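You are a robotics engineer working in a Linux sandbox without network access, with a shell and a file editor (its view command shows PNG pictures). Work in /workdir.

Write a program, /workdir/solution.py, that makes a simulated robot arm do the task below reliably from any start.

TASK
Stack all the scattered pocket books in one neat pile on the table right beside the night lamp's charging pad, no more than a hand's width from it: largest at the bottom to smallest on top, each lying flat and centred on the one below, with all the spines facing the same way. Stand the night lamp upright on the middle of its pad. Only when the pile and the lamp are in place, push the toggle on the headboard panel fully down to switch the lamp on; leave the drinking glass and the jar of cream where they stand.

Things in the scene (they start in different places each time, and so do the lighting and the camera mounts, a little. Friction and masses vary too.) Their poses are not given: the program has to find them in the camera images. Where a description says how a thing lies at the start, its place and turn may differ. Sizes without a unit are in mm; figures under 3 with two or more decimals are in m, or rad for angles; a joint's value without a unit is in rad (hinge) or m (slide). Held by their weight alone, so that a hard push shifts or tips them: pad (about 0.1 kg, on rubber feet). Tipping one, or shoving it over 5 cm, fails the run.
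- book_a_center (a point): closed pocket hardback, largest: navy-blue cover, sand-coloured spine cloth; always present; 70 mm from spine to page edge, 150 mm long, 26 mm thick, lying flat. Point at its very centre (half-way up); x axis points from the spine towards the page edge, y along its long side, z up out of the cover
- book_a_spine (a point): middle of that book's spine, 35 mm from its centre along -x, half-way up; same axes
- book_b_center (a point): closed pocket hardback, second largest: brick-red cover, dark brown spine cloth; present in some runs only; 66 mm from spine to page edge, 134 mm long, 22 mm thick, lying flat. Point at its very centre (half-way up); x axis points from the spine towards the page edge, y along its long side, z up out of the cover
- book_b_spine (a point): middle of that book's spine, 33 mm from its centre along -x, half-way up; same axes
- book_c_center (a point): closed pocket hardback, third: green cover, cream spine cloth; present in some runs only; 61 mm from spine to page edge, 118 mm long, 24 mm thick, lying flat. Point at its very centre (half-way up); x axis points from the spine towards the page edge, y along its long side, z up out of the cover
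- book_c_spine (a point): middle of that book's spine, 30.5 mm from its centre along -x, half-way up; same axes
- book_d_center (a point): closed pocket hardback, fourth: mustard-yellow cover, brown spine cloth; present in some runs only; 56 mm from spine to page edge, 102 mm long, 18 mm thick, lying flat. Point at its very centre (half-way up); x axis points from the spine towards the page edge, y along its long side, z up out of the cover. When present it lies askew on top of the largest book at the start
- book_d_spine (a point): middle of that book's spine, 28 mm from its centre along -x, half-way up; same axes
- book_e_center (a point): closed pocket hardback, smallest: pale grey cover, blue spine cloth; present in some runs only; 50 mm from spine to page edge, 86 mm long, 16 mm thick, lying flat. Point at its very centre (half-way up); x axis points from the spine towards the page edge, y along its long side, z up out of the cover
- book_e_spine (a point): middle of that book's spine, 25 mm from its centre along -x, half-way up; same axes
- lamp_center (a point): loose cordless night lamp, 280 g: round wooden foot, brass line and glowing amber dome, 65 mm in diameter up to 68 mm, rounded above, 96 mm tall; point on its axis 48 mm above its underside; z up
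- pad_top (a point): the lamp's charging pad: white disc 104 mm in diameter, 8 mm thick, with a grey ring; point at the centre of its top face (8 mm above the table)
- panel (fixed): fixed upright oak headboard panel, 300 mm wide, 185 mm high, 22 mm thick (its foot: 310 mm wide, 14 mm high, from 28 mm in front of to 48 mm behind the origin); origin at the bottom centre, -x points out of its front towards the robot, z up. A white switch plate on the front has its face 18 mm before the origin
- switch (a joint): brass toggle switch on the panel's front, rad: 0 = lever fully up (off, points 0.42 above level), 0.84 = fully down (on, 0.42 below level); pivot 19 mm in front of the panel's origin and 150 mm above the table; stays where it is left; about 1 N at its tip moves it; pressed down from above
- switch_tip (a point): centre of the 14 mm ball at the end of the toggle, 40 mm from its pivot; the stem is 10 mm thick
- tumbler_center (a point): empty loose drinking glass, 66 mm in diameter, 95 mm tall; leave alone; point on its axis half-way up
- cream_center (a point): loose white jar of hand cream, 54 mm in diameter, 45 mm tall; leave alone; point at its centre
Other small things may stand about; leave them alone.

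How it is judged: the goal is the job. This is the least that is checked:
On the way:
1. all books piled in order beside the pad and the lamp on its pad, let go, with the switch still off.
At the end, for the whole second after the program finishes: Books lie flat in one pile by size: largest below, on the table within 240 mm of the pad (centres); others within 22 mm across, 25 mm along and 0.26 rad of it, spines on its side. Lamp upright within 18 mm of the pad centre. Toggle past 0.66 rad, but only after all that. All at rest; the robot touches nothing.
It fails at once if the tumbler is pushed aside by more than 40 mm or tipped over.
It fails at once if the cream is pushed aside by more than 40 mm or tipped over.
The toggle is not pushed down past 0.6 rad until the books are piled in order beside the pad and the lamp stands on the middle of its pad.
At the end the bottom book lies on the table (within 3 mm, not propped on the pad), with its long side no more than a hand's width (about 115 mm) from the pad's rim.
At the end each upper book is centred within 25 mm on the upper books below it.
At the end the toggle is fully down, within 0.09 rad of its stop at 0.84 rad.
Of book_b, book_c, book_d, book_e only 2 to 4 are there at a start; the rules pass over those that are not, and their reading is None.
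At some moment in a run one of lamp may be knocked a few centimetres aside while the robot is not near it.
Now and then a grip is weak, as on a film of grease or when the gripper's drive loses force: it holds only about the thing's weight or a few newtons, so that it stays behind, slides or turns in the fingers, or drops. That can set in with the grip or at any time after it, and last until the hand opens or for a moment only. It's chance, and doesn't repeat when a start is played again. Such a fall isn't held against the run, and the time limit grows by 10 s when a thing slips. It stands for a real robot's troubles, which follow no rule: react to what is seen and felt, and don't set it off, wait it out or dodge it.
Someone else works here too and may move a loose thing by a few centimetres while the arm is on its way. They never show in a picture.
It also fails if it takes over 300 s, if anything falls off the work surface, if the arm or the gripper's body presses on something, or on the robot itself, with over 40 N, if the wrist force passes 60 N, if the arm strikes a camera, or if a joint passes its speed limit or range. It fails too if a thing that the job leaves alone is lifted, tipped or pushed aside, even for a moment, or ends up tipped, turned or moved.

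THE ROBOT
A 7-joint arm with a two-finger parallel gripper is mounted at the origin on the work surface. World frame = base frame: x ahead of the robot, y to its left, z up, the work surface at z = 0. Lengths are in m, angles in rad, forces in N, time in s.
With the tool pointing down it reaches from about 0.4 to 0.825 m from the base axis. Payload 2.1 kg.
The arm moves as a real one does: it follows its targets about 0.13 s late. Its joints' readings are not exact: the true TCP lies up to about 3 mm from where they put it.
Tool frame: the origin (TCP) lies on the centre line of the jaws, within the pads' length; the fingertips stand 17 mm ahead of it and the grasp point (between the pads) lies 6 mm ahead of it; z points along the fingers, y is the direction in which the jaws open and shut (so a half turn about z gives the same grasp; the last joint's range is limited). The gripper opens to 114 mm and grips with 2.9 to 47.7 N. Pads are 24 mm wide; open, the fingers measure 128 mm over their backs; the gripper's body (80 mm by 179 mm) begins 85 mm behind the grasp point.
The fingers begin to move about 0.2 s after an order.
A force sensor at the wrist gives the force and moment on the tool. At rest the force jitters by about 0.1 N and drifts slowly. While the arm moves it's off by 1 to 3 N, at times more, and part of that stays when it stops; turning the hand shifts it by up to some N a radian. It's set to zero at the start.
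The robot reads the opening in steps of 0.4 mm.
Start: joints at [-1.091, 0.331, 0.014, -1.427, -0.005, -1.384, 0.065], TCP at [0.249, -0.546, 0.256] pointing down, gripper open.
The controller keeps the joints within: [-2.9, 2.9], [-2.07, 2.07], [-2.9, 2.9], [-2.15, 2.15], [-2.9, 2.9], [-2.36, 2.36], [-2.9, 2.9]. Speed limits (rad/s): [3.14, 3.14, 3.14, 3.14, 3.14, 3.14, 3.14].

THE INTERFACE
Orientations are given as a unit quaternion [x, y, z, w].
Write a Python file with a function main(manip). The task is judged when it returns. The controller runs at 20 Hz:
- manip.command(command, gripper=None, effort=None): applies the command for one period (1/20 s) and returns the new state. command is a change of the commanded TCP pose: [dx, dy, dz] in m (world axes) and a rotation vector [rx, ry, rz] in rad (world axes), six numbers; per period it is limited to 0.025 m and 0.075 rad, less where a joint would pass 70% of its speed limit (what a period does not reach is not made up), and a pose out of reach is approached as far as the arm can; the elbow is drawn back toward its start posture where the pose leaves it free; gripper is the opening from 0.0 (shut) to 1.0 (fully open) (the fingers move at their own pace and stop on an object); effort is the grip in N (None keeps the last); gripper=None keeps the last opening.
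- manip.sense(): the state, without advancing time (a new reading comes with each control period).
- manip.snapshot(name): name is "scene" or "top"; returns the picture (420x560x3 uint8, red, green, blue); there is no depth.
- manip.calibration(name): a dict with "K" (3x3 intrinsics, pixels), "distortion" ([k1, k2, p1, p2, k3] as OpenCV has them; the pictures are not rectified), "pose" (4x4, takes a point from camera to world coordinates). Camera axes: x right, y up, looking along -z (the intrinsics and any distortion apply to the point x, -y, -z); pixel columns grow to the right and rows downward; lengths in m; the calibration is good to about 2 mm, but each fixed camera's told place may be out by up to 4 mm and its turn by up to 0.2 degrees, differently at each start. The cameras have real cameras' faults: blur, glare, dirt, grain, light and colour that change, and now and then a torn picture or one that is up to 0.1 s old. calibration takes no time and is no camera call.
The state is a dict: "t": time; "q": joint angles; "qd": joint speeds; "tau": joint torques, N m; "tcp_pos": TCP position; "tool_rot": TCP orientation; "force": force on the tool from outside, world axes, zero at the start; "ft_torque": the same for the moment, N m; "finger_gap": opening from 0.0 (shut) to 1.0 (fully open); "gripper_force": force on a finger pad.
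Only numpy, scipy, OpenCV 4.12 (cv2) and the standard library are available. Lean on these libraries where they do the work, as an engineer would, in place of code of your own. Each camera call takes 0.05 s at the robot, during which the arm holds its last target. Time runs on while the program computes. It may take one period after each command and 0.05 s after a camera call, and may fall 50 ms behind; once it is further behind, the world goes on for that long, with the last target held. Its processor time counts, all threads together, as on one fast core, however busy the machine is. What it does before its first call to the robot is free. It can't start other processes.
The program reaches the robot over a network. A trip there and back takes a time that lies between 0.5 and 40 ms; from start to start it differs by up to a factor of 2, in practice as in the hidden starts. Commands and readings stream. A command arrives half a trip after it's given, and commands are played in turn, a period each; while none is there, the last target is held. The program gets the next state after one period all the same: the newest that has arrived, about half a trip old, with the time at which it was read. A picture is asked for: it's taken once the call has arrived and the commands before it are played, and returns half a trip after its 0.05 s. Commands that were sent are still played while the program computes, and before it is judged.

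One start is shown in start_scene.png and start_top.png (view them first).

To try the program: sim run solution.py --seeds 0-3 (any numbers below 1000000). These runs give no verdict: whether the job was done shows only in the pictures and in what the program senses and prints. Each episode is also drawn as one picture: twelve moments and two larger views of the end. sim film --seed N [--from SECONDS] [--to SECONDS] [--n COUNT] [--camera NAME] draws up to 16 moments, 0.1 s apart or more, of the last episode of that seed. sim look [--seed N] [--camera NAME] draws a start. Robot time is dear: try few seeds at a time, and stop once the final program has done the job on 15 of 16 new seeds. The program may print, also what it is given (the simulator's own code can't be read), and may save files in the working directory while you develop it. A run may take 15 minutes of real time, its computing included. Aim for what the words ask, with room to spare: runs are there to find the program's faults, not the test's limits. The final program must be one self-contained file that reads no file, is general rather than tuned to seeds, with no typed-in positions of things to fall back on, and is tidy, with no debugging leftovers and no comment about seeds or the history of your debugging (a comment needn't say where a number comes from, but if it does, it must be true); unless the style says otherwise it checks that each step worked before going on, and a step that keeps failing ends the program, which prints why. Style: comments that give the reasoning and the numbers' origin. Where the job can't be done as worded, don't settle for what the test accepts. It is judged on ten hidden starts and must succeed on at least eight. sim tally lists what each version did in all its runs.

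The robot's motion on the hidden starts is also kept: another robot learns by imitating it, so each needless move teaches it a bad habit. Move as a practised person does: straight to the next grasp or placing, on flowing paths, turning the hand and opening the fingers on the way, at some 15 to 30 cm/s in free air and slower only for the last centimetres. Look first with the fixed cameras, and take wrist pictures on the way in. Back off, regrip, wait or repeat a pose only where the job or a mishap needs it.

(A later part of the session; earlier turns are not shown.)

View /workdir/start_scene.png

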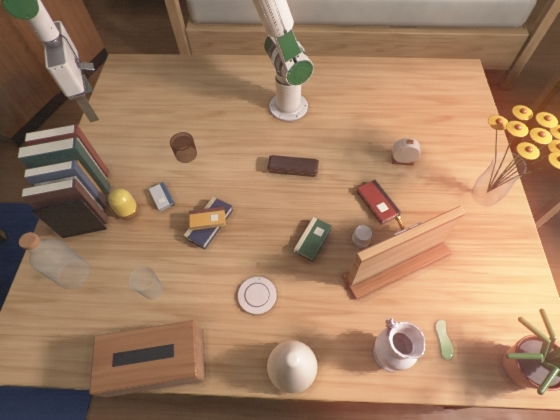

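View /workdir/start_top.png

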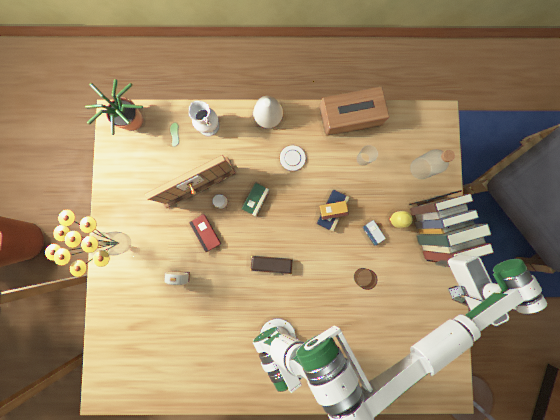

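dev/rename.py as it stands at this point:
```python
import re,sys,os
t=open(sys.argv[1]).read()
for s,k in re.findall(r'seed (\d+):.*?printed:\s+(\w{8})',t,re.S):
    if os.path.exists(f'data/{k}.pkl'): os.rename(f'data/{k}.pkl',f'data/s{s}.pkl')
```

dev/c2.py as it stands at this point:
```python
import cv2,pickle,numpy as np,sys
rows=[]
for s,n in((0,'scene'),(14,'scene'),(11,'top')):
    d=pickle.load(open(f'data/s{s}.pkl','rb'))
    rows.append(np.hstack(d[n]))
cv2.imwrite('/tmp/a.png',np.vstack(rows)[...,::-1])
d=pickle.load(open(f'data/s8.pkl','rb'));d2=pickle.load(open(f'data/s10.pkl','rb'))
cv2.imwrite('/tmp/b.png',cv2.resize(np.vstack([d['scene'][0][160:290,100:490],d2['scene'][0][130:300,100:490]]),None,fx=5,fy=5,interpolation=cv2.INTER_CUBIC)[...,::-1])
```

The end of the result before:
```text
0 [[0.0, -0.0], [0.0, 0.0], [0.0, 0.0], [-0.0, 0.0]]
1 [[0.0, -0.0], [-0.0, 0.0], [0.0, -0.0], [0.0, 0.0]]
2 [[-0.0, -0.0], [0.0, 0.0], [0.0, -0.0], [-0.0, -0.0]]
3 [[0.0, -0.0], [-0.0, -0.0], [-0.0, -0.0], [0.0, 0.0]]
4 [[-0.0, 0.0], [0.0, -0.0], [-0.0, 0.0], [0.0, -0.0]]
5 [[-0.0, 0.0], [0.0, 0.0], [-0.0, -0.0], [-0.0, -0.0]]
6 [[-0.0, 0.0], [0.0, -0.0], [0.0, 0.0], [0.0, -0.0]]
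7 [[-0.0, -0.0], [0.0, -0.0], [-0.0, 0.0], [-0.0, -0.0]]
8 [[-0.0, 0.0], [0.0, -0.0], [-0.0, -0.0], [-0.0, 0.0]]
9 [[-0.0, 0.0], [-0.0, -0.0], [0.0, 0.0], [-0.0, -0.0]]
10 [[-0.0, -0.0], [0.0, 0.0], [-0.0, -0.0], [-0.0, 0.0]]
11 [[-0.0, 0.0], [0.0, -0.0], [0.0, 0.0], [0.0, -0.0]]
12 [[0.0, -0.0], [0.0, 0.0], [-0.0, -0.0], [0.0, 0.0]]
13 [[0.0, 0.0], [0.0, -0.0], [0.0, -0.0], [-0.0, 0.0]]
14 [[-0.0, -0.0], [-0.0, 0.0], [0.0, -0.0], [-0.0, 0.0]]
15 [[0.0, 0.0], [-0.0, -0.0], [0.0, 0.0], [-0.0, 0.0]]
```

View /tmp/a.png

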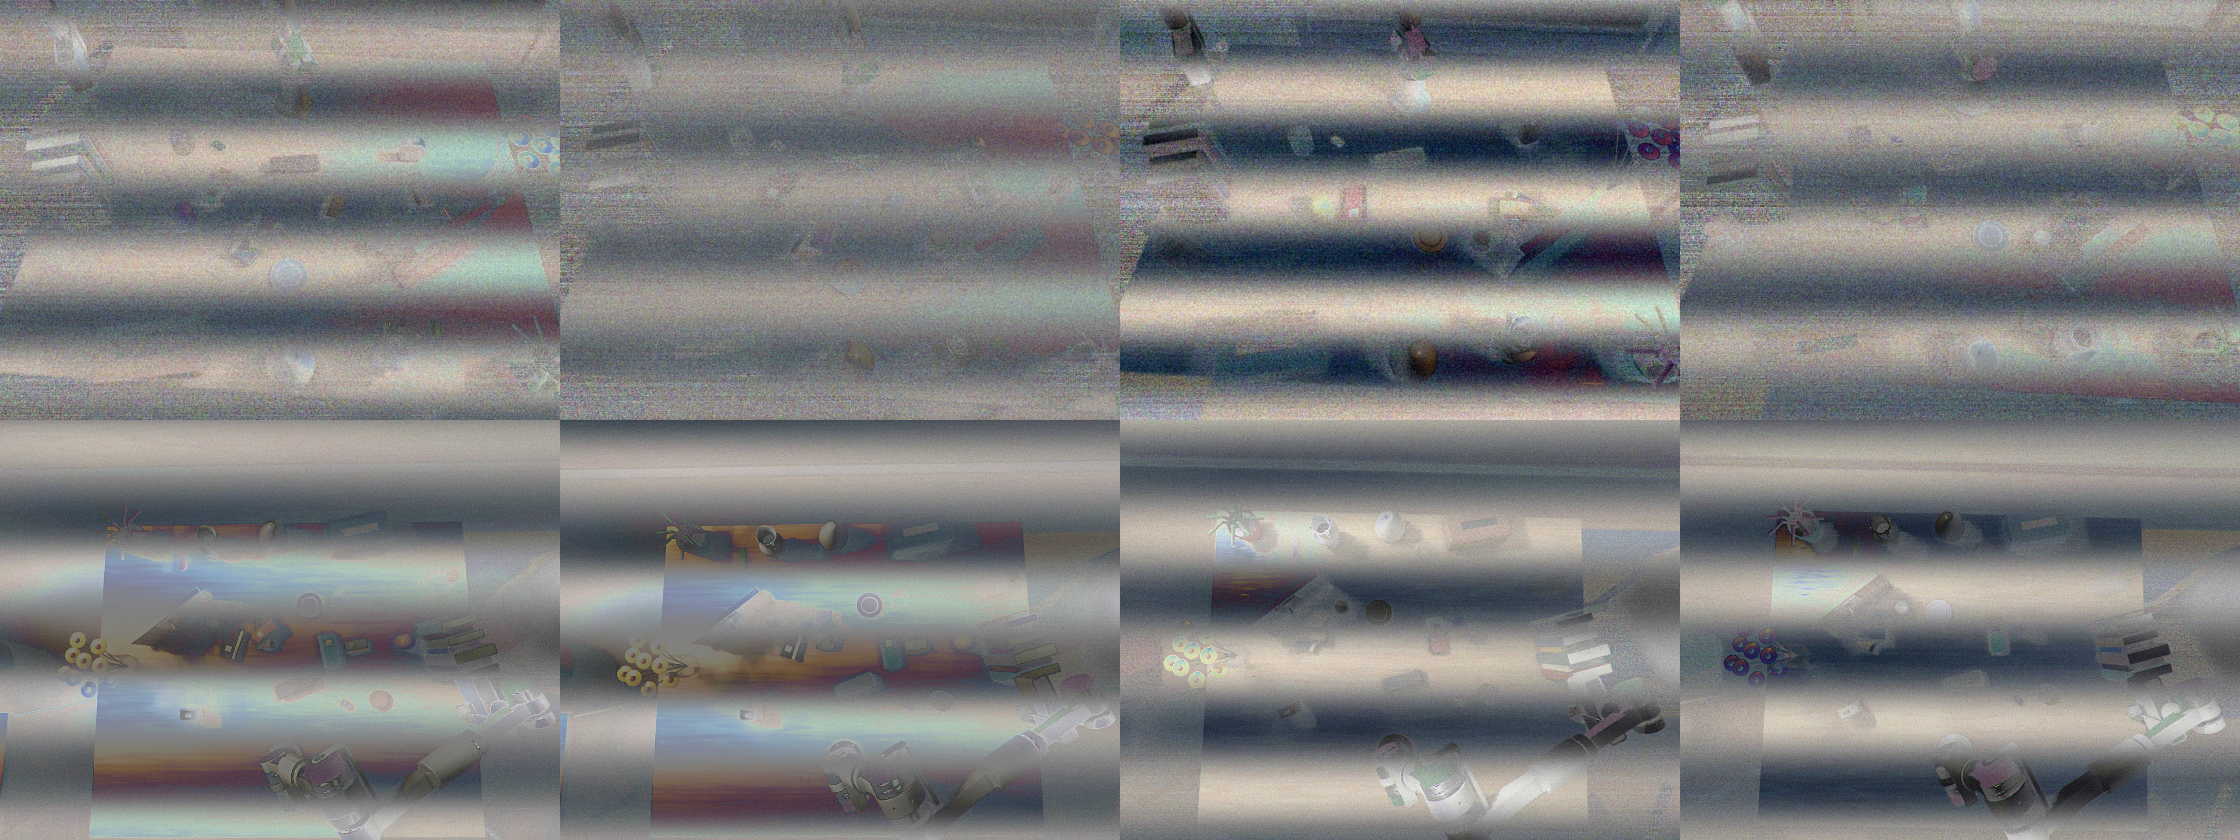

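```bash
cd /workdir; cat > dev/p1.py <<'E'
import copy
import itertools
from collections import deque

import cv2
import numpy as np
from scipy import ndimage, optimize
from scipy.spatial.transform import Rotation

cv2.setNumThreads(1)  # all threads' time is charged, so more of them gain nothing


class GiveUp(Exception):
    """A step keeps failing or cannot be done; the message says why."""


def wrap(angle):
    return (angle + np.pi) % (2 * np.pi) - np.pi


def rot_z(a):
    return np.array([[np.cos(a), -np.sin(a), 0], [np.sin(a), np.cos(a), 0], [0, 0, 1]])


def rot_y(a):
    return np.array([[np.cos(a), 0, np.sin(a)], [0, 1, 0], [-np.sin(a), 0, np.cos(a)]])


def corners(xs, ys, zs):
    return np.array(list(itertools.product(xs, ys, zs)), float)


def circle(radius, z, count=20):
    a = np.arange(count) * 2 * np.pi / count
    return np.c_[radius * np.cos(a), radius * np.sin(a), np.full(count, z)]


def span(low, high, step):
    """Evenly spaced values from low to high, at most step apart."""
    return np.linspace(low, high, int(np.ceil((high - low) / step)) + 1)


# ---------------------------------------------------------------------------- the robot's shape

# Axis of each joint and the offset that follows it, fitted to logged joint and TCP readings.
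CHAIN = [(rot_z, 1, (0, .0664, .2136)), (rot_y, 1, (0, 0, 0)), (rot_z, 1, (0, -.0674, .475)),
         (rot_y, -1, (0, 0, 0)), (rot_z, 1, (0, -.036, .4515)), (rot_y, -1, (0, 0, 0)), (rot_z, 1, (0, 0, .3232))]
SHOULDER_HEIGHT, WRIST_LENGTH = CHAIN[0][2][2], CHAIN[6][2][2]
OPENING, FINGERTIP = .114, .017


def hand_boxes(gap):
    """The hand as boxes (x, y, z ranges in the tool frame), the two fingers first.

    The task's 80 mm body is, in the pictures, a 44 mm slab with a bracket on its -x side.
    """
    inner, outer = gap / 2, gap / 2 + .008
    return np.array([[(-.012, .012), (inner, outer), (-.079, FINGERTIP)],
                     [(-.012, .012), (-outer, -inner), (-.079, FINGERTIP)],
                     [(-.022, .022), (-.0895, .0895), (-.182, -.079)],
                     [(-.058, -.022), (-.015, .015), (-.125, -.079)],
                     [(-.03, .03), (-.03, .03), (-WRIST_LENGTH, -.182)]])


def robot_outline(state):
    """Corner points of convex pieces that together cover the arm and the hand."""
    turn, point, joints = np.eye(3), np.zeros(3), []
    for (axis, sign, offset), q in zip(CHAIN, state["q"]):
        turn = turn @ axis(sign * q)
        point = point + turn @ offset
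        joints.append((point, turn))
    (shoulder, _), (elbow, upper), (wrist, fore) = joints[0], joints[2], joints[4]
    # Link and motor sizes are read off the pictures, rounded up.
    links = [(shoulder, upper, (-.07, .07), (-.15, .1), (-.07, .55)),
             (elbow, fore, (-.045, .045), (-.055, .055), (0, .45)),
             (wrist, fore, (-.05, .05), (-.04, .125), (-.05, .05))]
    tool = Rotation.from_quat(state["tool_rot"]).as_matrix()
    links += [(state["tcp_pos"], tool, *box) for box in hand_boxes(state["finger_gap"] * OPENING)]
    return [origin + corners(*box) @ frame.T for origin, frame, *box in links]


# ---------------------------------------------------------------------------- the things

# Colours are red, green, blue as multiples of the table's wood nearby, which cancels most of the
# lighting. They were fitted to practice pictures from both cameras.
COLOURS = {
    "book_a": (.27, .38, .75), "book_a spine": (.85, 1., 1.05),
    "book_b": (.75, .38, .5), "book_b spine": (.35, .36, .48),
    "book_c": (.37, .68, .68), "book_c spine": (1.05, 1.25, 1.45),
    "book_d": (1.05, 1., .6), "book_d spine": (.6, .45, .5),
    "book_e": (.97, 1.2, 1.65), "book_e spine": (.4, .62, 1.05),
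    "label": (1.05, 1.3, 1.6), "pages": (.6, .7, .85),
    "lamp": (1., 1.15, .6), "lamp foot": (.65, .6, .5),
    "pad": (1.08, 1.3, 1.65), "pad ring": (.6, .7, .9),
    "cream": (1.08, 1.3, 1.65), "cream side": (.8, .95, 1.2),
    "tumbler": (.9, .97, 1.08), "tumbler bottom": (1., 1., 1.),
}


class Thing:
    """A loose thing: pose is x, y, yaw; base is the height of its underside."""
    pose, base, quality = None, 0., 0.

    def at(self, pose, base=None):
        other = copy.copy(self)
        other.pose = np.array(pose, float)
        other.base = self.base if base is None else base
        return other

    @property
    def xy(self):
        return self.pose[:2]

    @property
    def top(self):
        return self.base + self.height

    def to_world(self, points):
        return points @ rot_z(self.pose[2]).T + (*self.xy, self.base)

    def to_local(self, xy):
        return (xy - self.xy) @ rot_z(self.pose[2])[:2, :2]


def box_skin(xs, ys, zs, step=.008):
    """Points on the top and the sides of a box."""
    points = corners(span(*xs, step), span(*ys, step), span(*zs, step))
    return points[np.isin(points[:, 0], xs) | np.isin(points[:, 1], ys) | (points[:, 2] == zs[1])]


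class Book(Thing):
    freedoms = 3

    def __init__(self, name, width, length, height):
        self.name, self.width, self.length, self.height = name, width, length, height
        xs, ys, zs = (-width / 2, width / 2), (-length / 2, length / 2), (0, height)
        self.hull, self.skin = corners(xs, ys, zs), box_skin(xs, ys, zs)
        # Painted in this order, which leaves a side showing only where it faces the camera.
        # The cloth strip's and the label's proportions are read off the pictures.
        self.faces = [(self.hull, "pages"),
                      (corners(xs[:1], ys, zs), name + " spine"),
                      (corners(xs, ys, zs[1:]), name),
                      (corners((xs[0], xs[0] + .2 * width), ys, zs[1:]), name + " spine"),
                      (corners((-.08 * width, .3 * width), (.12 * length, .31 * length), zs[1:]), "label")]

    def outside(self, xy):
        """Signed distance of points from the footprint."""
        d = np.abs(self.to_local(xy)) - (self.width / 2, self.length / 2)
        return np.linalg.norm(np.maximum(d, 0), axis=-1) + np.minimum(d.max(axis=-1), 0)


class Round(Thing):
    freedoms = 2

    def __init__(self, name, width, height, faces):
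        self.name, self.width, self.length, self.height = name, width, width, height
        self.faces = [(np.vstack([circle(*ring) for ring in rings]), colour) for colour, *rings in faces]
        self.hull = np.vstack([points for points, _ in self.faces])
        self.skin = np.vstack([circle(width / 2, z, 32) for z in span(0, height, .008)]
                              + [circle(r, height) for r in span(0, width / 2, .008)])

    def outside(self, xy):
        return np.linalg.norm(xy - self.xy, axis=-1) - self.width / 2


def make_things():
    """Sizes are the task's; the rings (radius, height) inside those sizes are read off the pictures."""
    things = [Book("book_a", .070, .150, .026), Book("book_b", .066, .134, .022), Book("book_c", .061, .118, .024),
              Book("book_d", .056, .102, .018), Book("book_e", .050, .086, .016),
              Round("lamp", .065, .096, [("lamp foot", (.0325, 0), (.0325, .018)),
                                         ("lamp", (.0325, .018), (.0325, .068), (.026, .085), (.012, .096))]),
              Round("pad", .104, .008, [("pad", (.052, .002), (.052, .008)), ("pad ring", (.034, .008)),
                                        ("pad", (.032, .008))]),
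              Round("cream", .054, .045, [("cream side", (.027, 0), (.027, .03), (.024, .045)),
                                          ("cream", (.024, .045))]),
              Round("tumbler", .066, .095, [("tumbler", (.03, 0), (.033, .095))])]
    return {thing.name: thing for thing in things}


class Panel(Thing):
    """The headboard panel with its toggle; all sizes but the plate's width and height are the task's."""
    BOARD = (-.011, .011), (-.15, .15), (0, .185)
    FOOT = (-.028, .048), (-.155, .155), (0, .014)
    PLATE = (-.018, -.011), (-.045, .045), (.12, .18)
    TOGGLE = (-.063, -.018), (-.007, .007), (.14, .174)
    skin = np.vstack([box_skin(*box) for box in (BOARD, FOOT, PLATE, TOGGLE)])

    @staticmethod
    def lever(angle, along=.04):
        """The point on the toggle at that distance from its pivot."""
        return np.array([-.019 - along * np.cos(.42 - angle), 0, .15 + along * np.sin(.42 - angle)])

    def outline(self):
        return [self.to_world(corners(*box)) for box in (self.BOARD, self.FOOT, self.TOGGLE)]


# ---------------------------------------------------------------------------- seeing

# Relative colour -> brightness, red against green, blue against yellow. Brightness counts less,
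# as shadows change it and leave the other two alone.
OPPONENT = np.array([[.15, .15, .15], [1, -1, 0], [-.5, -.5, 1]], np.float32)
WOOD = OPPONENT.sum(axis=1)
SHADES = {name: tuple((OPPONENT @ rgb).tolist()) for name, rgb in COLOURS.items()}

# The part of the table plane that is searched: everything in front of the base that the hand can come near.
CELL = .005
GRID = np.stack(np.meshgrid(np.arange(.1, 1., CELL), np.arange(-.75, .75, CELL), indexing="ij"), axis=-1)
GRID_RADIUS = np.linalg.norm(GRID, axis=-1)


def fill(image, pixels, value):
    """Paint the convex hull of sub-pixel points."""
    cv2.fillConvexPoly(image, cv2.convexHull(np.round(pixels * 16).astype(np.int32)), value, cv2.LINE_8, 4)


def sample(image, pixels):
    return cv2.remap(image, pixels.astype(np.float32), None, cv2.INTER_LINEAR)


def peaks(score, count, apart):
    """Indices of the highest local maxima."""
    index = np.argwhere(score == ndimage.maximum_filter(score, apart))
    return [tuple(i) for i in index[np.argsort(-score[tuple(index.T)])[:count]]]


class Camera:
    def __init__(self, name, calibration, pictures):
        self.name, self.matrix, self.distortion = name, calibration["K"], calibration["distortion"]
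        self.axes = calibration["pose"][:3, :3] * (1, -1, -1)
        self.place = calibration["pose"][:3, 3].copy()
        self.first = np.median(pictures, axis=0).astype(np.float32) + 1  # the median drops a torn picture
        # A median over some 80 pixels is wider than any small thing, so it leaves the lit wood.
        small = cv2.resize(self.first, None, fx=.25, fy=.25, interpolation=cv2.INTER_AREA)
        small = cv2.medianBlur(np.clip(small, 8, 255).astype(np.uint8), 21).astype(np.float32)
        self.wood = cv2.resize(cv2.GaussianBlur(small, (0, 0), 2), self.first.shape[1::-1])
        self.colour = cv2.transform(self.first / self.wood, OPPONENT)
        self.hidden = np.zeros(self.first.shape[:2], np.uint8)
        self.plans = {}

    def project(self, points):
        """OpenCV's lens model written out, as cv2.projectPoints is slow on whole grids."""
        p = (points - self.place) @ self.axes
        depth = np.maximum(p[..., 2], .05)
        x, y = np.clip(p[..., 0] / depth, -1.3, 1.3), np.clip(p[..., 1] / depth, -1.3, 1.3)
        k1, k2, p1, p2, k3 = self.distortion
        r2 = np.minimum(x * x + y * y, 1.5)  # the polynomial turns back far outside the picture
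        radial = 1 + r2 * (k1 + r2 * (k2 + r2 * k3))
        u = x * radial + 2 * p1 * x * y + p2 * (r2 + 2 * x * x)
        v = y * radial + p1 * (r2 + 2 * y * y) + 2 * p2 * x * y
        return np.stack([u * self.matrix[0, 0] + self.matrix[0, 2], v * self.matrix[1, 1] + self.matrix[1, 2]], -1)

    def plan_view(self, image, z):
        """The image as it falls on the horizontal plane at height z, on GRID."""
        key = round(z, 3)
        if key not in self.plans:
            self.plans[key] = self.project(np.dstack([GRID, np.full(GRID.shape[:2], z)])).astype(np.float32)
        return sample(image, self.plans[key])

    def shift(self, xy):
        self.place[:2] += xy
        self.plans = {}

    def hide(self, pieces):
        """Mark what is behind these convex pieces as unseen."""
        self.hidden[:] = 0
        for piece in pieces:
            fill(self.hidden, self.project(piece), 1)
        self.hidden = cv2.dilate(self.hidden, np.ones((5, 5), np.uint8))

    def update(self, picture):
        """Take in a new picture. Flicker and exposure are undone row by row against the first one."""
        picture = picture.astype(np.float32) + 1
        gain = np.median((picture / self.first)[:, 120:440:4], axis=1)
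        gain = ndimage.median_filter(gain, (9, 1), mode="nearest")
        self.colour = cv2.transform(picture / (self.wood * gain[:, None]), OPPONENT)


class Patch:
    """One camera's pixels around a thing, and the means to draw that thing into them."""
    FINE = 3  # drawn this much finer than the pixels, for sub-pixel edges

    def __init__(self, camera, thing, others, margin):
        self.camera = camera
        pixels = camera.project(thing.to_world(thing.hull))
        size = np.array(camera.hidden.shape[::-1])
        self.origin = np.clip(pixels.min(axis=0) - margin, 0, size - 4).astype(int)
        end = np.clip(pixels.max(axis=0) + margin + 1, self.origin + 4, size).astype(int)
        window = np.s_[self.origin[1]:end[1], self.origin[0]:end[0]]
        self.seen, self.hidden = camera.colour[window], camera.hidden[window].copy()
        self.size = tuple((end - self.origin).tolist())
        self.backdrop = np.tile(WOOD, (self.size[1] * self.FINE, self.size[0] * self.FINE, 1))
        front = np.zeros_like(self.hidden)
        for other in sorted(others, key=lambda t: t.top):
            if np.linalg.norm(other.xy - thing.xy) > .25:
                continue
            if self.covers(other, thing):
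                fill(front, camera.project(other.to_world(other.hull)) - self.origin, 1)
            else:
                self.paint(self.backdrop, other)
        self.hidden |= cv2.dilate(front, np.ones((3, 3), np.uint8))

    def covers(self, other, thing):
        """Whether other is in front: it is higher up, or beside the thing on the camera's side."""
        if other.base >= thing.top - .004 or thing.base >= other.top - .004:
            return other.base > thing.base
        ground = self.camera.place[:2]
        return other.name != "tumbler" and np.linalg.norm(other.xy - ground) < np.linalg.norm(thing.xy - ground)

    def paint(self, canvas, thing):
        points = thing.to_world(np.vstack([face for face, _ in thing.faces]))
        pixels = (self.camera.project(points) - self.origin + .5) * self.FINE - .5
        for face, colour in thing.faces:
            fill(canvas, pixels[:len(face)], SHADES[colour])
            pixels = pixels[len(face):]

    def draw(self, thing, blur):
        canvas = self.backdrop.copy()
        if thing is not None:
            self.paint(canvas, thing)
        return cv2.GaussianBlur(cv2.resize(canvas, self.size, interpolation=cv2.INTER_AREA), (0, 0), blur)

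    def region(self, thing, rim):
        """The visible pixels on the thing and rim pixels around it, and the visible share of the thing."""
        body = np.zeros_like(self.hidden)
        fill(body, self.camera.project(thing.to_world(thing.hull)) - self.origin, 1)
        share = (body > self.hidden).sum() / max(body.sum(), 1)
        return cv2.dilate(body, np.ones((2 * rim + 1,) * 2, np.uint8)) > self.hidden, share


def relight(drawn, seen):
    """Residual and gain after the best gain and offset, which stand for shadow and haze."""
    drawn, seen = drawn - drawn.mean(axis=0), seen - seen.mean(axis=0)
    gain = np.clip((drawn * seen).sum() / ((drawn * drawn).sum() + 1e-6), .35, 1.5)
    return seen - gain * drawn, gain


def fit(cameras, thing, others, blurs=(1.6, .8, .8)):
    """Gauss-Newton fit of the drawn thing to the pictures, one step for each blur.

    The result's quality is the share of the pictures' pattern there that only this thing explains;
    its share is how much of it the better camera sees.
    """
    patches = [Patch(camera, thing, others, 4 + 2 * len(blurs)) for camera in cameras]
    nudges = np.diag([.002, .002, .04])[:thing.freedoms]  # each about half a pixel at the thing's edge
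    for blur in blurs:
        rows, errors = [np.eye(thing.freedoms) * .01], [np.zeros(thing.freedoms)]  # damps what is not seen
        for patch in patches:
            region, share = patch.region(thing, 2 + int(blur))
            if share < .1:
                continue
            drawn = patch.draw(thing, np.hypot(blur, .6))[region]  # the lens blurs by some 0.6 pixels
            error, gain = relight(drawn, cv2.GaussianBlur(patch.seen, (0, 0), blur)[region])
            slopes = np.stack([patch.draw(thing.at(thing.pose + nudge), np.hypot(blur, .6))[region] - drawn
                               for nudge in nudges], axis=-1)
            square = (error * error).sum(axis=1, keepdims=True)
            weight = (1 + square / (4 * np.median(square) + 1e-6)) ** -.5  # glints and shadows count less
            rows.append((gain * weight[..., None] * (slopes - slopes.mean(axis=0))).reshape(-1, thing.freedoms))
            errors.append((weight * error).ravel())
        step = np.linalg.lstsq(np.vstack(rows), np.concatenate(errors), rcond=None)[0]
        thing = thing.at(thing.pose + np.clip(1.2 * step, -5, 5) @ nudges)  # 1.2: such steps fall short
    thing = thing.at(thing.pose)
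    thing.share, qualities, weights = 0., [0.], [1e-6]
    for patch in patches:
        region, share = patch.region(thing, 3)
        thing.share = max(thing.share, share)
        if share >= .1:
            seen = cv2.GaussianBlur(patch.seen, (0, 0), .8)[region]
            with_it, without = (np.square(relight(patch.draw(t, 1.)[region], seen)[0]).sum() for t in (thing, None))
            qualities.append(max(1 - with_it / (without + 1e-6), -.2))
            weights.append(share)
    thing.quality = np.average(qualities, weights=weights)
    return thing


def likeness(camera, thing, others):
    """Per pixel, from 0 to 1, how much it looks like the thing's main colour, and whether it is seen."""
    colour = cv2.GaussianBlur(camera.colour, (0, 0), 1.)
    seen = 1 - camera.hidden
    for other in others:
        if other.top > thing.base + .004 and other.name != "tumbler":
            fill(seen, camera.project(other.to_world(other.hull)), 0)
    # Distance from the line of that colour in shadow or haze (half strength) to that colour in full light.
    shade = np.float32(SHADES[thing.name])
    tint, tints = shade[1:], colour[..., 1:]
    strength = np.clip(tints @ tint / (tint @ tint), .55, 1.5)
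    distance = np.square(tints - strength[..., None] * tint).sum(axis=-1) / (.1 * (tint @ tint))
    distance += np.square((colour[..., 0] - shade[0]) / .2)
    return np.exp(-distance).astype(np.float32) * seen, seen.astype(np.float32)


def candidates(cameras, thing, others, allowed, count):
    """Poses where the thing's colour fills its footprint but not the ground around it."""
    z = thing.top if thing.height < .05 else thing.base + .6 * thing.height
    like, seen = np.zeros((2, *GRID.shape[:2]), np.float32)
    for camera in cameras:
        a, b = likeness(camera, thing, others)
        like += camera.plan_view(a, z)
        seen += camera.plan_view(b, z)
    like = (like + .03) / (seen + .1)  # ground that neither camera sees counts as a weak maybe
    steps = np.arange(-19, 20) * CELL
    around = np.stack(np.meshgrid(steps, steps, indexing="ij"), axis=-1)
    yaws = np.arange(12) * np.pi / 12 if thing.freedoms == 3 else [0.]
    scores = []
    for yaw in yaws:
        d = thing.at((0, 0, yaw)).outside(around)
        inside, rim = d < 0, (d > .006) & (d < .018)
        scores.append(cv2.filter2D(like, -1, inside / inside.sum() - .6 * rim / rim.sum()))
    best, score = np.argmax(scores, axis=0), np.where(allowed, np.max(scores, axis=0), -1)
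    return [(*GRID[i], yaws[best[i]] + flip) for i in peaks(score, count, 7) if score[i] > .04
            for flip in ((0, np.pi) if thing.freedoms == 3 else (0,))]


def search(cameras, thing, others, allowed, count=3):
    """The best fit among the likeliest places, each at the height of what it would rest on there."""
    fits = [fit(cameras, rested(thing.at(pose), others), others, (2.5, 1.6, .8))
            for pose in candidates(cameras, thing, others, allowed, count)]
    best = max(fits, key=lambda t: t.quality, default=None)
    return best and fit(cameras, rested(best, others), others)


def rested(thing, others):
    """The thing at the height of whatever is under its middle."""
    return thing.at(thing.pose, max([o.top for o in others if o.outside(thing.xy) < 0 and o.height < .03
                                     and o.base < thing.base + .2 * thing.flying + .004], default=0.))


Thing.flying = 0


def brass(camera):
    """Per pixel, how much yellower it is than its surroundings at the scale of the toggle's stem."""
    yellow = cv2.GaussianBlur(-camera.colour[..., 2], (0, 0), 1.)
    return cv2.morphologyEx(yellow, cv2.MORPH_TOPHAT, np.ones((9, 9), np.uint8))


def find_panel(cameras):
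    """The panel is wood on wood, so it is found by its toggle's brass and then by its straight edges."""
    pairs = []  # pairs of points that straddle an edge
    for (xs, ys, zs), lines in ((Panel.BOARD, 24), (Panel.FOOT, 12)):
        pairs += [[(x - .003, y, zs[1]), (x + .003, y, zs[1])] for x in xs for y in np.linspace(*ys, lines)]
        pairs += [[(x, y - .003, zs[1]), (x, y + .003, zs[1])] for y in ys for x in np.linspace(*xs, 6)[1:-1]]
    stem = [Panel.lever(0, along) for along in (.016, .024, .032, .04)]
    points = np.vstack([np.reshape(pairs, (-1, 3)), stem])
    bright = [np.log(cv2.GaussianBlur(camera.first, (0, 0), .6) + 10) for camera in cameras]
    yellow = [brass(camera) for camera in cameras]

    def score(poses):
        world = np.array([Panel().at(pose).to_world(points) for pose in poses])
        total = 0
        for camera, image, toggle in zip(cameras, bright, yellow):
            pixels = camera.project(world)
            values = sample(image, pixels[:, :-len(stem)])
            contrast = np.linalg.norm(values[:, ::2] - values[:, 1::2], axis=-1)
            total += (contrast / (contrast + .2)).mean(axis=1) + .5 * np.minimum(sample(toggle, pixels[:, -len(stem):]), .4).mean(axis=1)
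        return total / len(cameras)

    guesses, middle = [], Panel.lever(0, .028)
    votes = sum(np.sqrt(camera.plan_view(image, middle[2])) for camera, image in zip(cameras, yellow))
    for i in peaks(np.where((GRID_RADIUS > .35) & (GRID_RADIUS < .85), votes, 0), 12, 9):
        facing = np.arctan2(GRID[i][1], GRID[i][0])  # its front is towards the robot
        poses = [(*(GRID[i] - rot_z(yaw)[:2] @ (middle + (back, 0, 0))), yaw)
                 for yaw in facing + np.arange(-.9, .9, .03) for back in np.arange(-.012, .013, .004)]
        scores = score(poses)
        guesses.append((scores.max(), poses[scores.argmax()]))
    results = [optimize.minimize(lambda pose: -score([pose])[0], guess, method="Nelder-Mead",
                                 options={"initial_simplex": guess + np.vstack([np.zeros(3), np.diag([.004, .004, .02])]),
                                          "xatol": 5e-4, "fatol": 1e-3})
               for _, guess in sorted(guesses, reverse=True)[:3]]
    best = min(results, key=lambda r: r.fun)
    panel = Panel().at(best.x)
    panel.quality = -best.fun
    panel.rival = [-r.fun for r in results if np.linalg.norm(r.x[:2] - best.x[:2]) > .03]
    return panel
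E
cat > dev/t1.py <<'E'
import sys,pickle,time
sys.path.insert(0,'dev')
from p1 import *
def load(s):
    d=pickle.load(open(f'data/s{s}.pkl','rb'))
    return d,[Camera(n,d[n+'_cal'],d[n]) for n in('scene','top')]
def perceive(s):
    d,cams=load(s); t0=time.time()
    panel=find_panel(cams); t1=time.time()
    for c in cams: c.hide(robot_outline(d['s'])+panel.outline())
    T=make_things(); found=[]
    ok=(GRID_RADIUS>.33)&(GRID_RADIUS<.85)
    for n in('lamp','pad','book_d','book_a','book_b','book_c','book_e','cream','tumbler'):
        t=T[n]
        if n=='book_d':
            t.base=.026
            import p1; r=p1.rested; p1.rested=lambda a,b:a
            f=search(cams,t,found,ok); p1.rested=r
        else: f=search(cams,t,found,ok)
        if f is not None:
            print(n[-3:],'%.2f'%f.quality,end=' | ')
            if f.quality>.3 or n=='tumbler': found.append(f)
        else: print(n[-3:],'----',end=' | ')
    print(s,'panel %.2f'%panel.quality,np.round(panel.rival,2),'t %.2f %.2f'%(t1-t0,time.time()-t1))
    return d,cams,panel,found
def draw(cams,panel,found,k=2):
    r=[]
    for c in cams:
        im=cv2.resize(np.clip(c.first,0,255).astype(np.uint8),None,fx=k,fy=k,interpolation=cv2.INTER_CUBIC)
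        P=[t.to_world(f) for t in found for f,_ in (t.faces[2:4] if t.freedoms==3 else [(t.hull,0)])]+[panel.to_world(corners(*b[:2],b[2][1:])) for b in(Panel.BOARD,Panel.FOOT)]+[panel.to_world(np.array([Panel.lever(0),Panel.lever(0,0)]))]
        for p in P: cv2.polylines(im,[cv2.convexHull((((c.project(p)+.5)*k-.5)*16).astype(np.int32))],True,(255,0,255),1,cv2.LINE_AA,4)
        r.append(im[130*k:330*k,70*k:530*k] if c.name=='scene' else im[100*k:300*k,100*k:440*k])
    return np.hstack(r)
if __name__=='__main__':
    rows=[];res={}
    for s in range(int(sys.argv[1]),int(sys.argv[2])):
        d,cams,panel,found=perceive(s); rows.append(draw(cams,panel,found)); res[s]=(panel,found)
    pickle.dump(res,open('/tmp/res.pkl','wb'))
    cv2.imwrite('/tmp/a.png',np.vstack(rows[:5])[...,::-1])
E
OMP_NUM_THREADS=1 python3 dev/t1.py 0 48
```

View /tmp/a.png

```text
amp 0.46 | pad 0.79 | k_d 0.56 | k_a 0.67 | k_b 0.63 | k_c 0.61 | k_e 0.82 | eam 0.64 | ler 0.31 | 0 panel 0.51 [0.49 0.51] t 0.55 2.50
amp 0.54 | pad 0.84 | k_d 0.48 | k_a 0.64 | k_b 0.06 | k_c 0.73 | k_e 0.81 | eam 0.76 | ler 0.55 | 1 panel 0.54 [0.47 0.45] t 0.68 3.16
amp 0.53 | pad 0.85 | k_d 0.57 | k_a 0.73 | k_b 0.08 | k_c 0.71 | k_e 0.72 | eam 0.75 | ler 0.39 | 2 panel 0.63 [0.53 0.52] t 0.58 2.82
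amp 0.54 | pad 0.93 | k_d 0.53 | k_a 0.53 | k_b 0.75 | k_c 0.12 | k_e 0.90 | eam 0.78 | ler 0.53 | 3 panel 0.57 [0.51] t 0.49 2.94
amp 0.52 | pad 0.89 | k_d 0.49 | k_a 0.78 | k_b 0.68 | k_c 0.35 | k_e 0.35 | eam 0.26 | ler 0.46 | 4 panel 0.55 [0.53 0.51] t 0.54 3.36
amp 0.60 | pad 0.93 | k_d 0.58 | k_a 0.81 | k_b 0.81 | k_c 0.71 | k_e 0.85 | eam 0.78 | ler 0.39 | 5 panel 0.55 [0.49 0.48] t 0.56 2.82
amp 0.56 | pad 0.93 | k_d 0.58 | k_a 0.75 | k_b 0.56 | k_c 0.09 | k_e 0.88 | eam 0.83 | ler 0.43 | 6 panel 0.57 [0.55 0.55] t 0.54 3.49
amp 0.47 | pad 0.89 | k_d 0.55 | k_a 0.61 | k_b 0.15 | k_c 0.71 | k_e 0.84 | eam 0.78 | ler 0.45 | 7 panel 0.51 [0.5  0.51] t 0.83 3.27
amp 0.69 | pad 0.92 | k_d 0.54 | k_a 0.65 | k_b 0.63 | k_c 0.67 | k_e 0.89 | eam 0.82 | ler 0.39 | 8 panel 0.56 [0.51 0.52] t 0.44 3.29
amp 0.42 | pad 0.86 | k_d 0.55 | k_a 0.76 | k_b 0.69 | k_c 0.61 | k_e 0.78 | eam 0.69 | ler 0.20 | 9 panel 0.53 [0.5  0.49] t 0.52 3.51
amp 0.57 | pad 0.95 | k_d 0.59 | k_a 0.75 | k_b 0.77 | k_c 0.68 | k_e 0.87 | eam 0.82 | ler 0.46 | 10 panel 0.57 [0.52 0.48] t 0.48 2.71
amp 0.49 | pad 0.96 | k_d 0.44 | k_a 0.73 | k_b 0.80 | k_c 0.75 | k_e 0.92 | eam 0.67 | ler 0.52 | 11 panel 0.47 [0.46 0.43] t 0.61 3.02
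amp 0.53 | pad 0.93 | k_d 0.53 | k_a 0.73 | k_b 0.74 | k_c 0.73 | k_e 0.89 | eam 0.80 | ler 0.48 | 12 panel 0.55 [0.47 0.46] t 0.79 3.04
amp 0.54 | pad 0.84 | k_d 0.48 | k_a 0.61 | k_b 0.72 | k_c 0.80 | k_e 0.89 | eam 0.74 | ler 0.48 | 13 panel 0.48 [0.48 0.47] t 0.84 3.63
amp 0.60 | pad 0.94 | k_d 0.47 | k_a 0.66 | k_b 0.82 | k_c 0.07 | k_e 0.39 | eam 0.77 | ler 0.29 | 14 panel 0.59 [0.5 0.5] t 0.64 2.74
amp 0.66 | pad 0.93 | k_d 0.62 | k_a 0.77 | k_b 0.05 | k_c 0.73 | k_e 0.90 | eam 0.78 | ler 0.51 | 15 panel 0.53 [0.47 0.48] t 0.43 2.54
amp 0.52 | pad 0.85 | k_d -0.02 | k_a 0.75 | k_b 0.61 | k_c 0.57 | k_e 0.52 | eam 0.77 | ler 0.49 | 16 panel 0.48 [0.47 0.47] t 0.54 2.85
amp 0.54 | pad 0.88 | k_d 0.44 | k_a 0.65 | k_b 0.63 | k_c 0.25 | k_e 0.78 | eam 0.76 | ler 0.34 | 17 panel 0.52 [0.5 0.5] t 0.48 2.52
amp 0.45 | pad 0.93 | k_d 0.54 | k_a 0.64 | k_b 0.79 | k_c 0.72 | k_e 0.86 | eam 0.76 | ler 0.39 | 18 panel 0.51 [0.49 0.47] t 0.49 2.53
amp 0.52 | pad 0.80 | k_d 0.52 | k_a 0.70 | k_b 0.59 | k_c 0.58 | k_e 0.84 | eam 0.67 | ler 0.37 | 19 panel 0.56 [0.5  0.49] t 0.44 2.49
amp 0.54 | pad 0.93 | k_d 0.53 | k_a 0.71 | k_b 0.65 | k_c 0.79 | k_e 0.92 | eam 0.79 | ler 0.54 | 20 panel 0.61 [0.52 0.51] t 0.81 3.03
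amp 0.55 | pad 0.88 | k_d 0.54 | k_a 0.77 | k_b 0.75 | k_c 0.74 | k_e 0.75 | eam 0.68 | ler 0.42 | 21 panel 0.47 [0.46 0.42] t 0.77 2.56
amp 0.61 | pad 0.87 | k_d 0.61 | k_a 0.64 | k_b 0.70 | k_c 0.76 | k_e 0.87 | eam 0.64 | ler 0.33 | 22 panel 0.67 [0.51] t 0.71 2.67
amp 0.57 | pad 0.94 | k_d 0.09 | k_a 0.71 | k_b 0.09 | k_c 0.66 | k_e 0.94 | eam 0.80 | ler 0.47 | 23 panel 0.69 [0.53 0.49] t 0.56 2.93
amp 0.63 | pad 0.90 | k_d 0.00 | k_a 0.74 | k_b 0.71 | k_c 0.29 | k_e 0.84 | eam 0.76 | ler 0.50 | 24 panel 0.53 [0.49 0.48] t 0.46 3.35
amp 0.65 | pad 0.91 | k_d 0.66 | k_a 0.60 | k_b 0.81 | k_c 0.84 | k_e 0.90 | eam 0.82 | ler 0.50 | 25 panel 0.57 [0.47 0.48] t 0.81 2.49
amp 0.55 | pad 0.87 | k_d 0.50 | k_a 0.74 | k_b 0.74 | k_c 0.67 | k_e 0.85 | eam 0.76 | ler 0.44 | 26 panel 0.52 [0.51 0.49] t 0.47 2.62
amp 0.30 | pad 0.88 | k_d 0.51 | k_a 0.75 | k_b 0.66 | k_c 0.67 | k_e 0.35 | eam 0.17 | ler 0.07 | 27 panel 0.56 [0.53 0.52] t 0.45 2.86
amp 0.20 | pad 0.90 | k_d 0.59 | k_a 0.84 | k_b 0.76 | k_c 0.78 | k_e 0.90 | eam 0.76 | ler 0.43 | 28 panel 0.56 [0.56 0.54] t 0.47 2.41
amp 0.65 | pad 0.91 | k_d 0.57 | k_a 0.58 | k_b 0.77 | k_c 0.78 | k_e 0.81 | eam 0.82 | ler 0.38 | 29 panel 0.51 [0.46 0.45] t 0.43 2.89
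amp 0.60 | pad 0.90 | k_d 0.49 | k_a 0.69 | k_b 0.79 | k_c 0.09 | k_e 0.49 | eam 0.72 | ler 0.47 | 30 panel 0.52 [0.52 0.5 ] t 0.40 2.38
amp 0.50 | pad 0.85 | k_d 0.46 | k_a 0.44 | k_b 0.70 | k_c 0.57 | k_e 0.87 | eam 0.61 | ler 0.49 | 31 panel 0.51 [0.5  0.49] t 0.43 2.48
amp 0.58 | pad 0.84 | k_d 0.54 | k_a 0.69 | k_b 0.61 | k_c 0.34 | k_e 0.86 | eam 0.73 | ler 0.42 | 32 panel 0.49 [0.47 0.44] t 0.45 2.65
amp 0.58 | pad 0.95 | k_d 0.54 | k_a 0.77 | k_b 0.73 | k_c 0.69 | k_e 0.93 | eam 0.81 | ler 0.44 | 33 panel 0.64 [0.5] t 0.50 2.56
amp 0.60 | pad 0.93 | k_d 0.09 | k_a 0.83 | k_b 0.58 | k_c 0.08 | k_e 0.95 | eam 0.80 | ler 0.47 | 34 panel 0.64 [0.57 0.5 ] t 0.48 2.58
amp 0.58 | pad 0.92 | k_d 0.55 | k_a 0.77 | k_b 0.75 | k_c 0.62 | k_e 0.90 | eam 0.72 | ler 0.53 | 35 panel 0.55 [0.48 0.48] t 0.48 2.61
amp 0.59 | pad 0.89 | k_d 0.00 | k_a 0.64 | k_b 0.72 | k_c 0.14 | k_e 0.85 | eam 0.74 | ler 0.44 | 36 panel 0.59 [0.49 0.49] t 0.45 2.58
amp 0.44 | pad 0.92 | k_d 0.50 | k_a 0.72 | k_b 0.81 | k_c 0.09 | k_e 0.38 | eam 0.26 | ler 0.43 | 37 panel 0.64 [0.54 0.51] t 0.49 2.42
amp 0.51 | pad 0.80 | k_d 0.50 | k_a 0.76 | k_b 0.64 | k_c 0.63 | k_e 0.80 | eam 0.71 | ler 0.21 | 38 panel 0.56 [0.49 0.48] t 0.43 2.35
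amp 0.61 | pad 0.90 | k_d 0.53 | k_a 0.56 | k_b 0.78 | k_c 0.71 | k_e 0.85 | eam 0.72 | ler 0.37 | 39 panel 0.57 [0.51 0.5 ] t 0.43 2.31
amp 0.65 | pad 0.87 | k_d 0.47 | k_a 0.63 | k_b 0.02 | k_c 0.66 | k_e 0.37 | eam 0.25 | ler 0.36 | 40 panel 0.54 [0.52 0.5 ] t 0.48 2.43
amp 0.63 | pad 0.95 | k_d 0.59 | k_a 0.80 | k_b 0.70 | k_c 0.14 | k_e 0.35 | eam 0.33 | ler 0.51 | 41 panel 0.50 [0.48 0.47] t 0.45 2.57
amp 0.52 | pad 0.96 | k_d 0.59 | k_a 0.65 | k_b 0.82 | k_c 0.80 | k_e 0.89 | eam 0.84 | ler 0.61 | 42 panel 0.62 [0.5  0.48] t 0.44 2.52
amp 0.68 | pad 0.96 | k_d 0.00 | k_a 0.84 | k_b 0.07 | k_c 0.64 | k_e 0.89 | eam 0.82 | ler 0.50 | 43 panel 0.62 [0.5  0.48] t 0.44 2.71
amp 0.65 | pad 0.93 | k_d 0.59 | k_a 0.74 | k_b 0.78 | k_c 0.69 | k_e 0.87 | eam 0.75 | ler 0.45 | 44 panel 0.48 [0.47 0.47] t 0.46 2.43
amp 0.55 | pad 0.80 | k_d 0.48 | k_a 0.65 | k_b 0.16 | k_c 0.06 | k_e 0.68 | eam 0.65 | ler 0.35 | 45 panel 0.60 [0.55 0.53] t 0.45 2.47
amp 0.60 | pad 0.96 | k_d -0.01 | k_a 0.82 | k_b 0.14 | k_c 0.64 | k_e 0.93 | eam 0.85 | ler 0.55 | 46 panel 0.65 [0.55 0.53] t 0.50 2.55
amp 0.22 | pad 0.87 | k_d 0.56 | k_a 0.72 | k_b 0.16 | k_c 0.60 | k_e 0.83 | eam 0.72 | ler 0.41 | 47 panel 0.57 [0.5  0.48] t 0.74 3.90
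```

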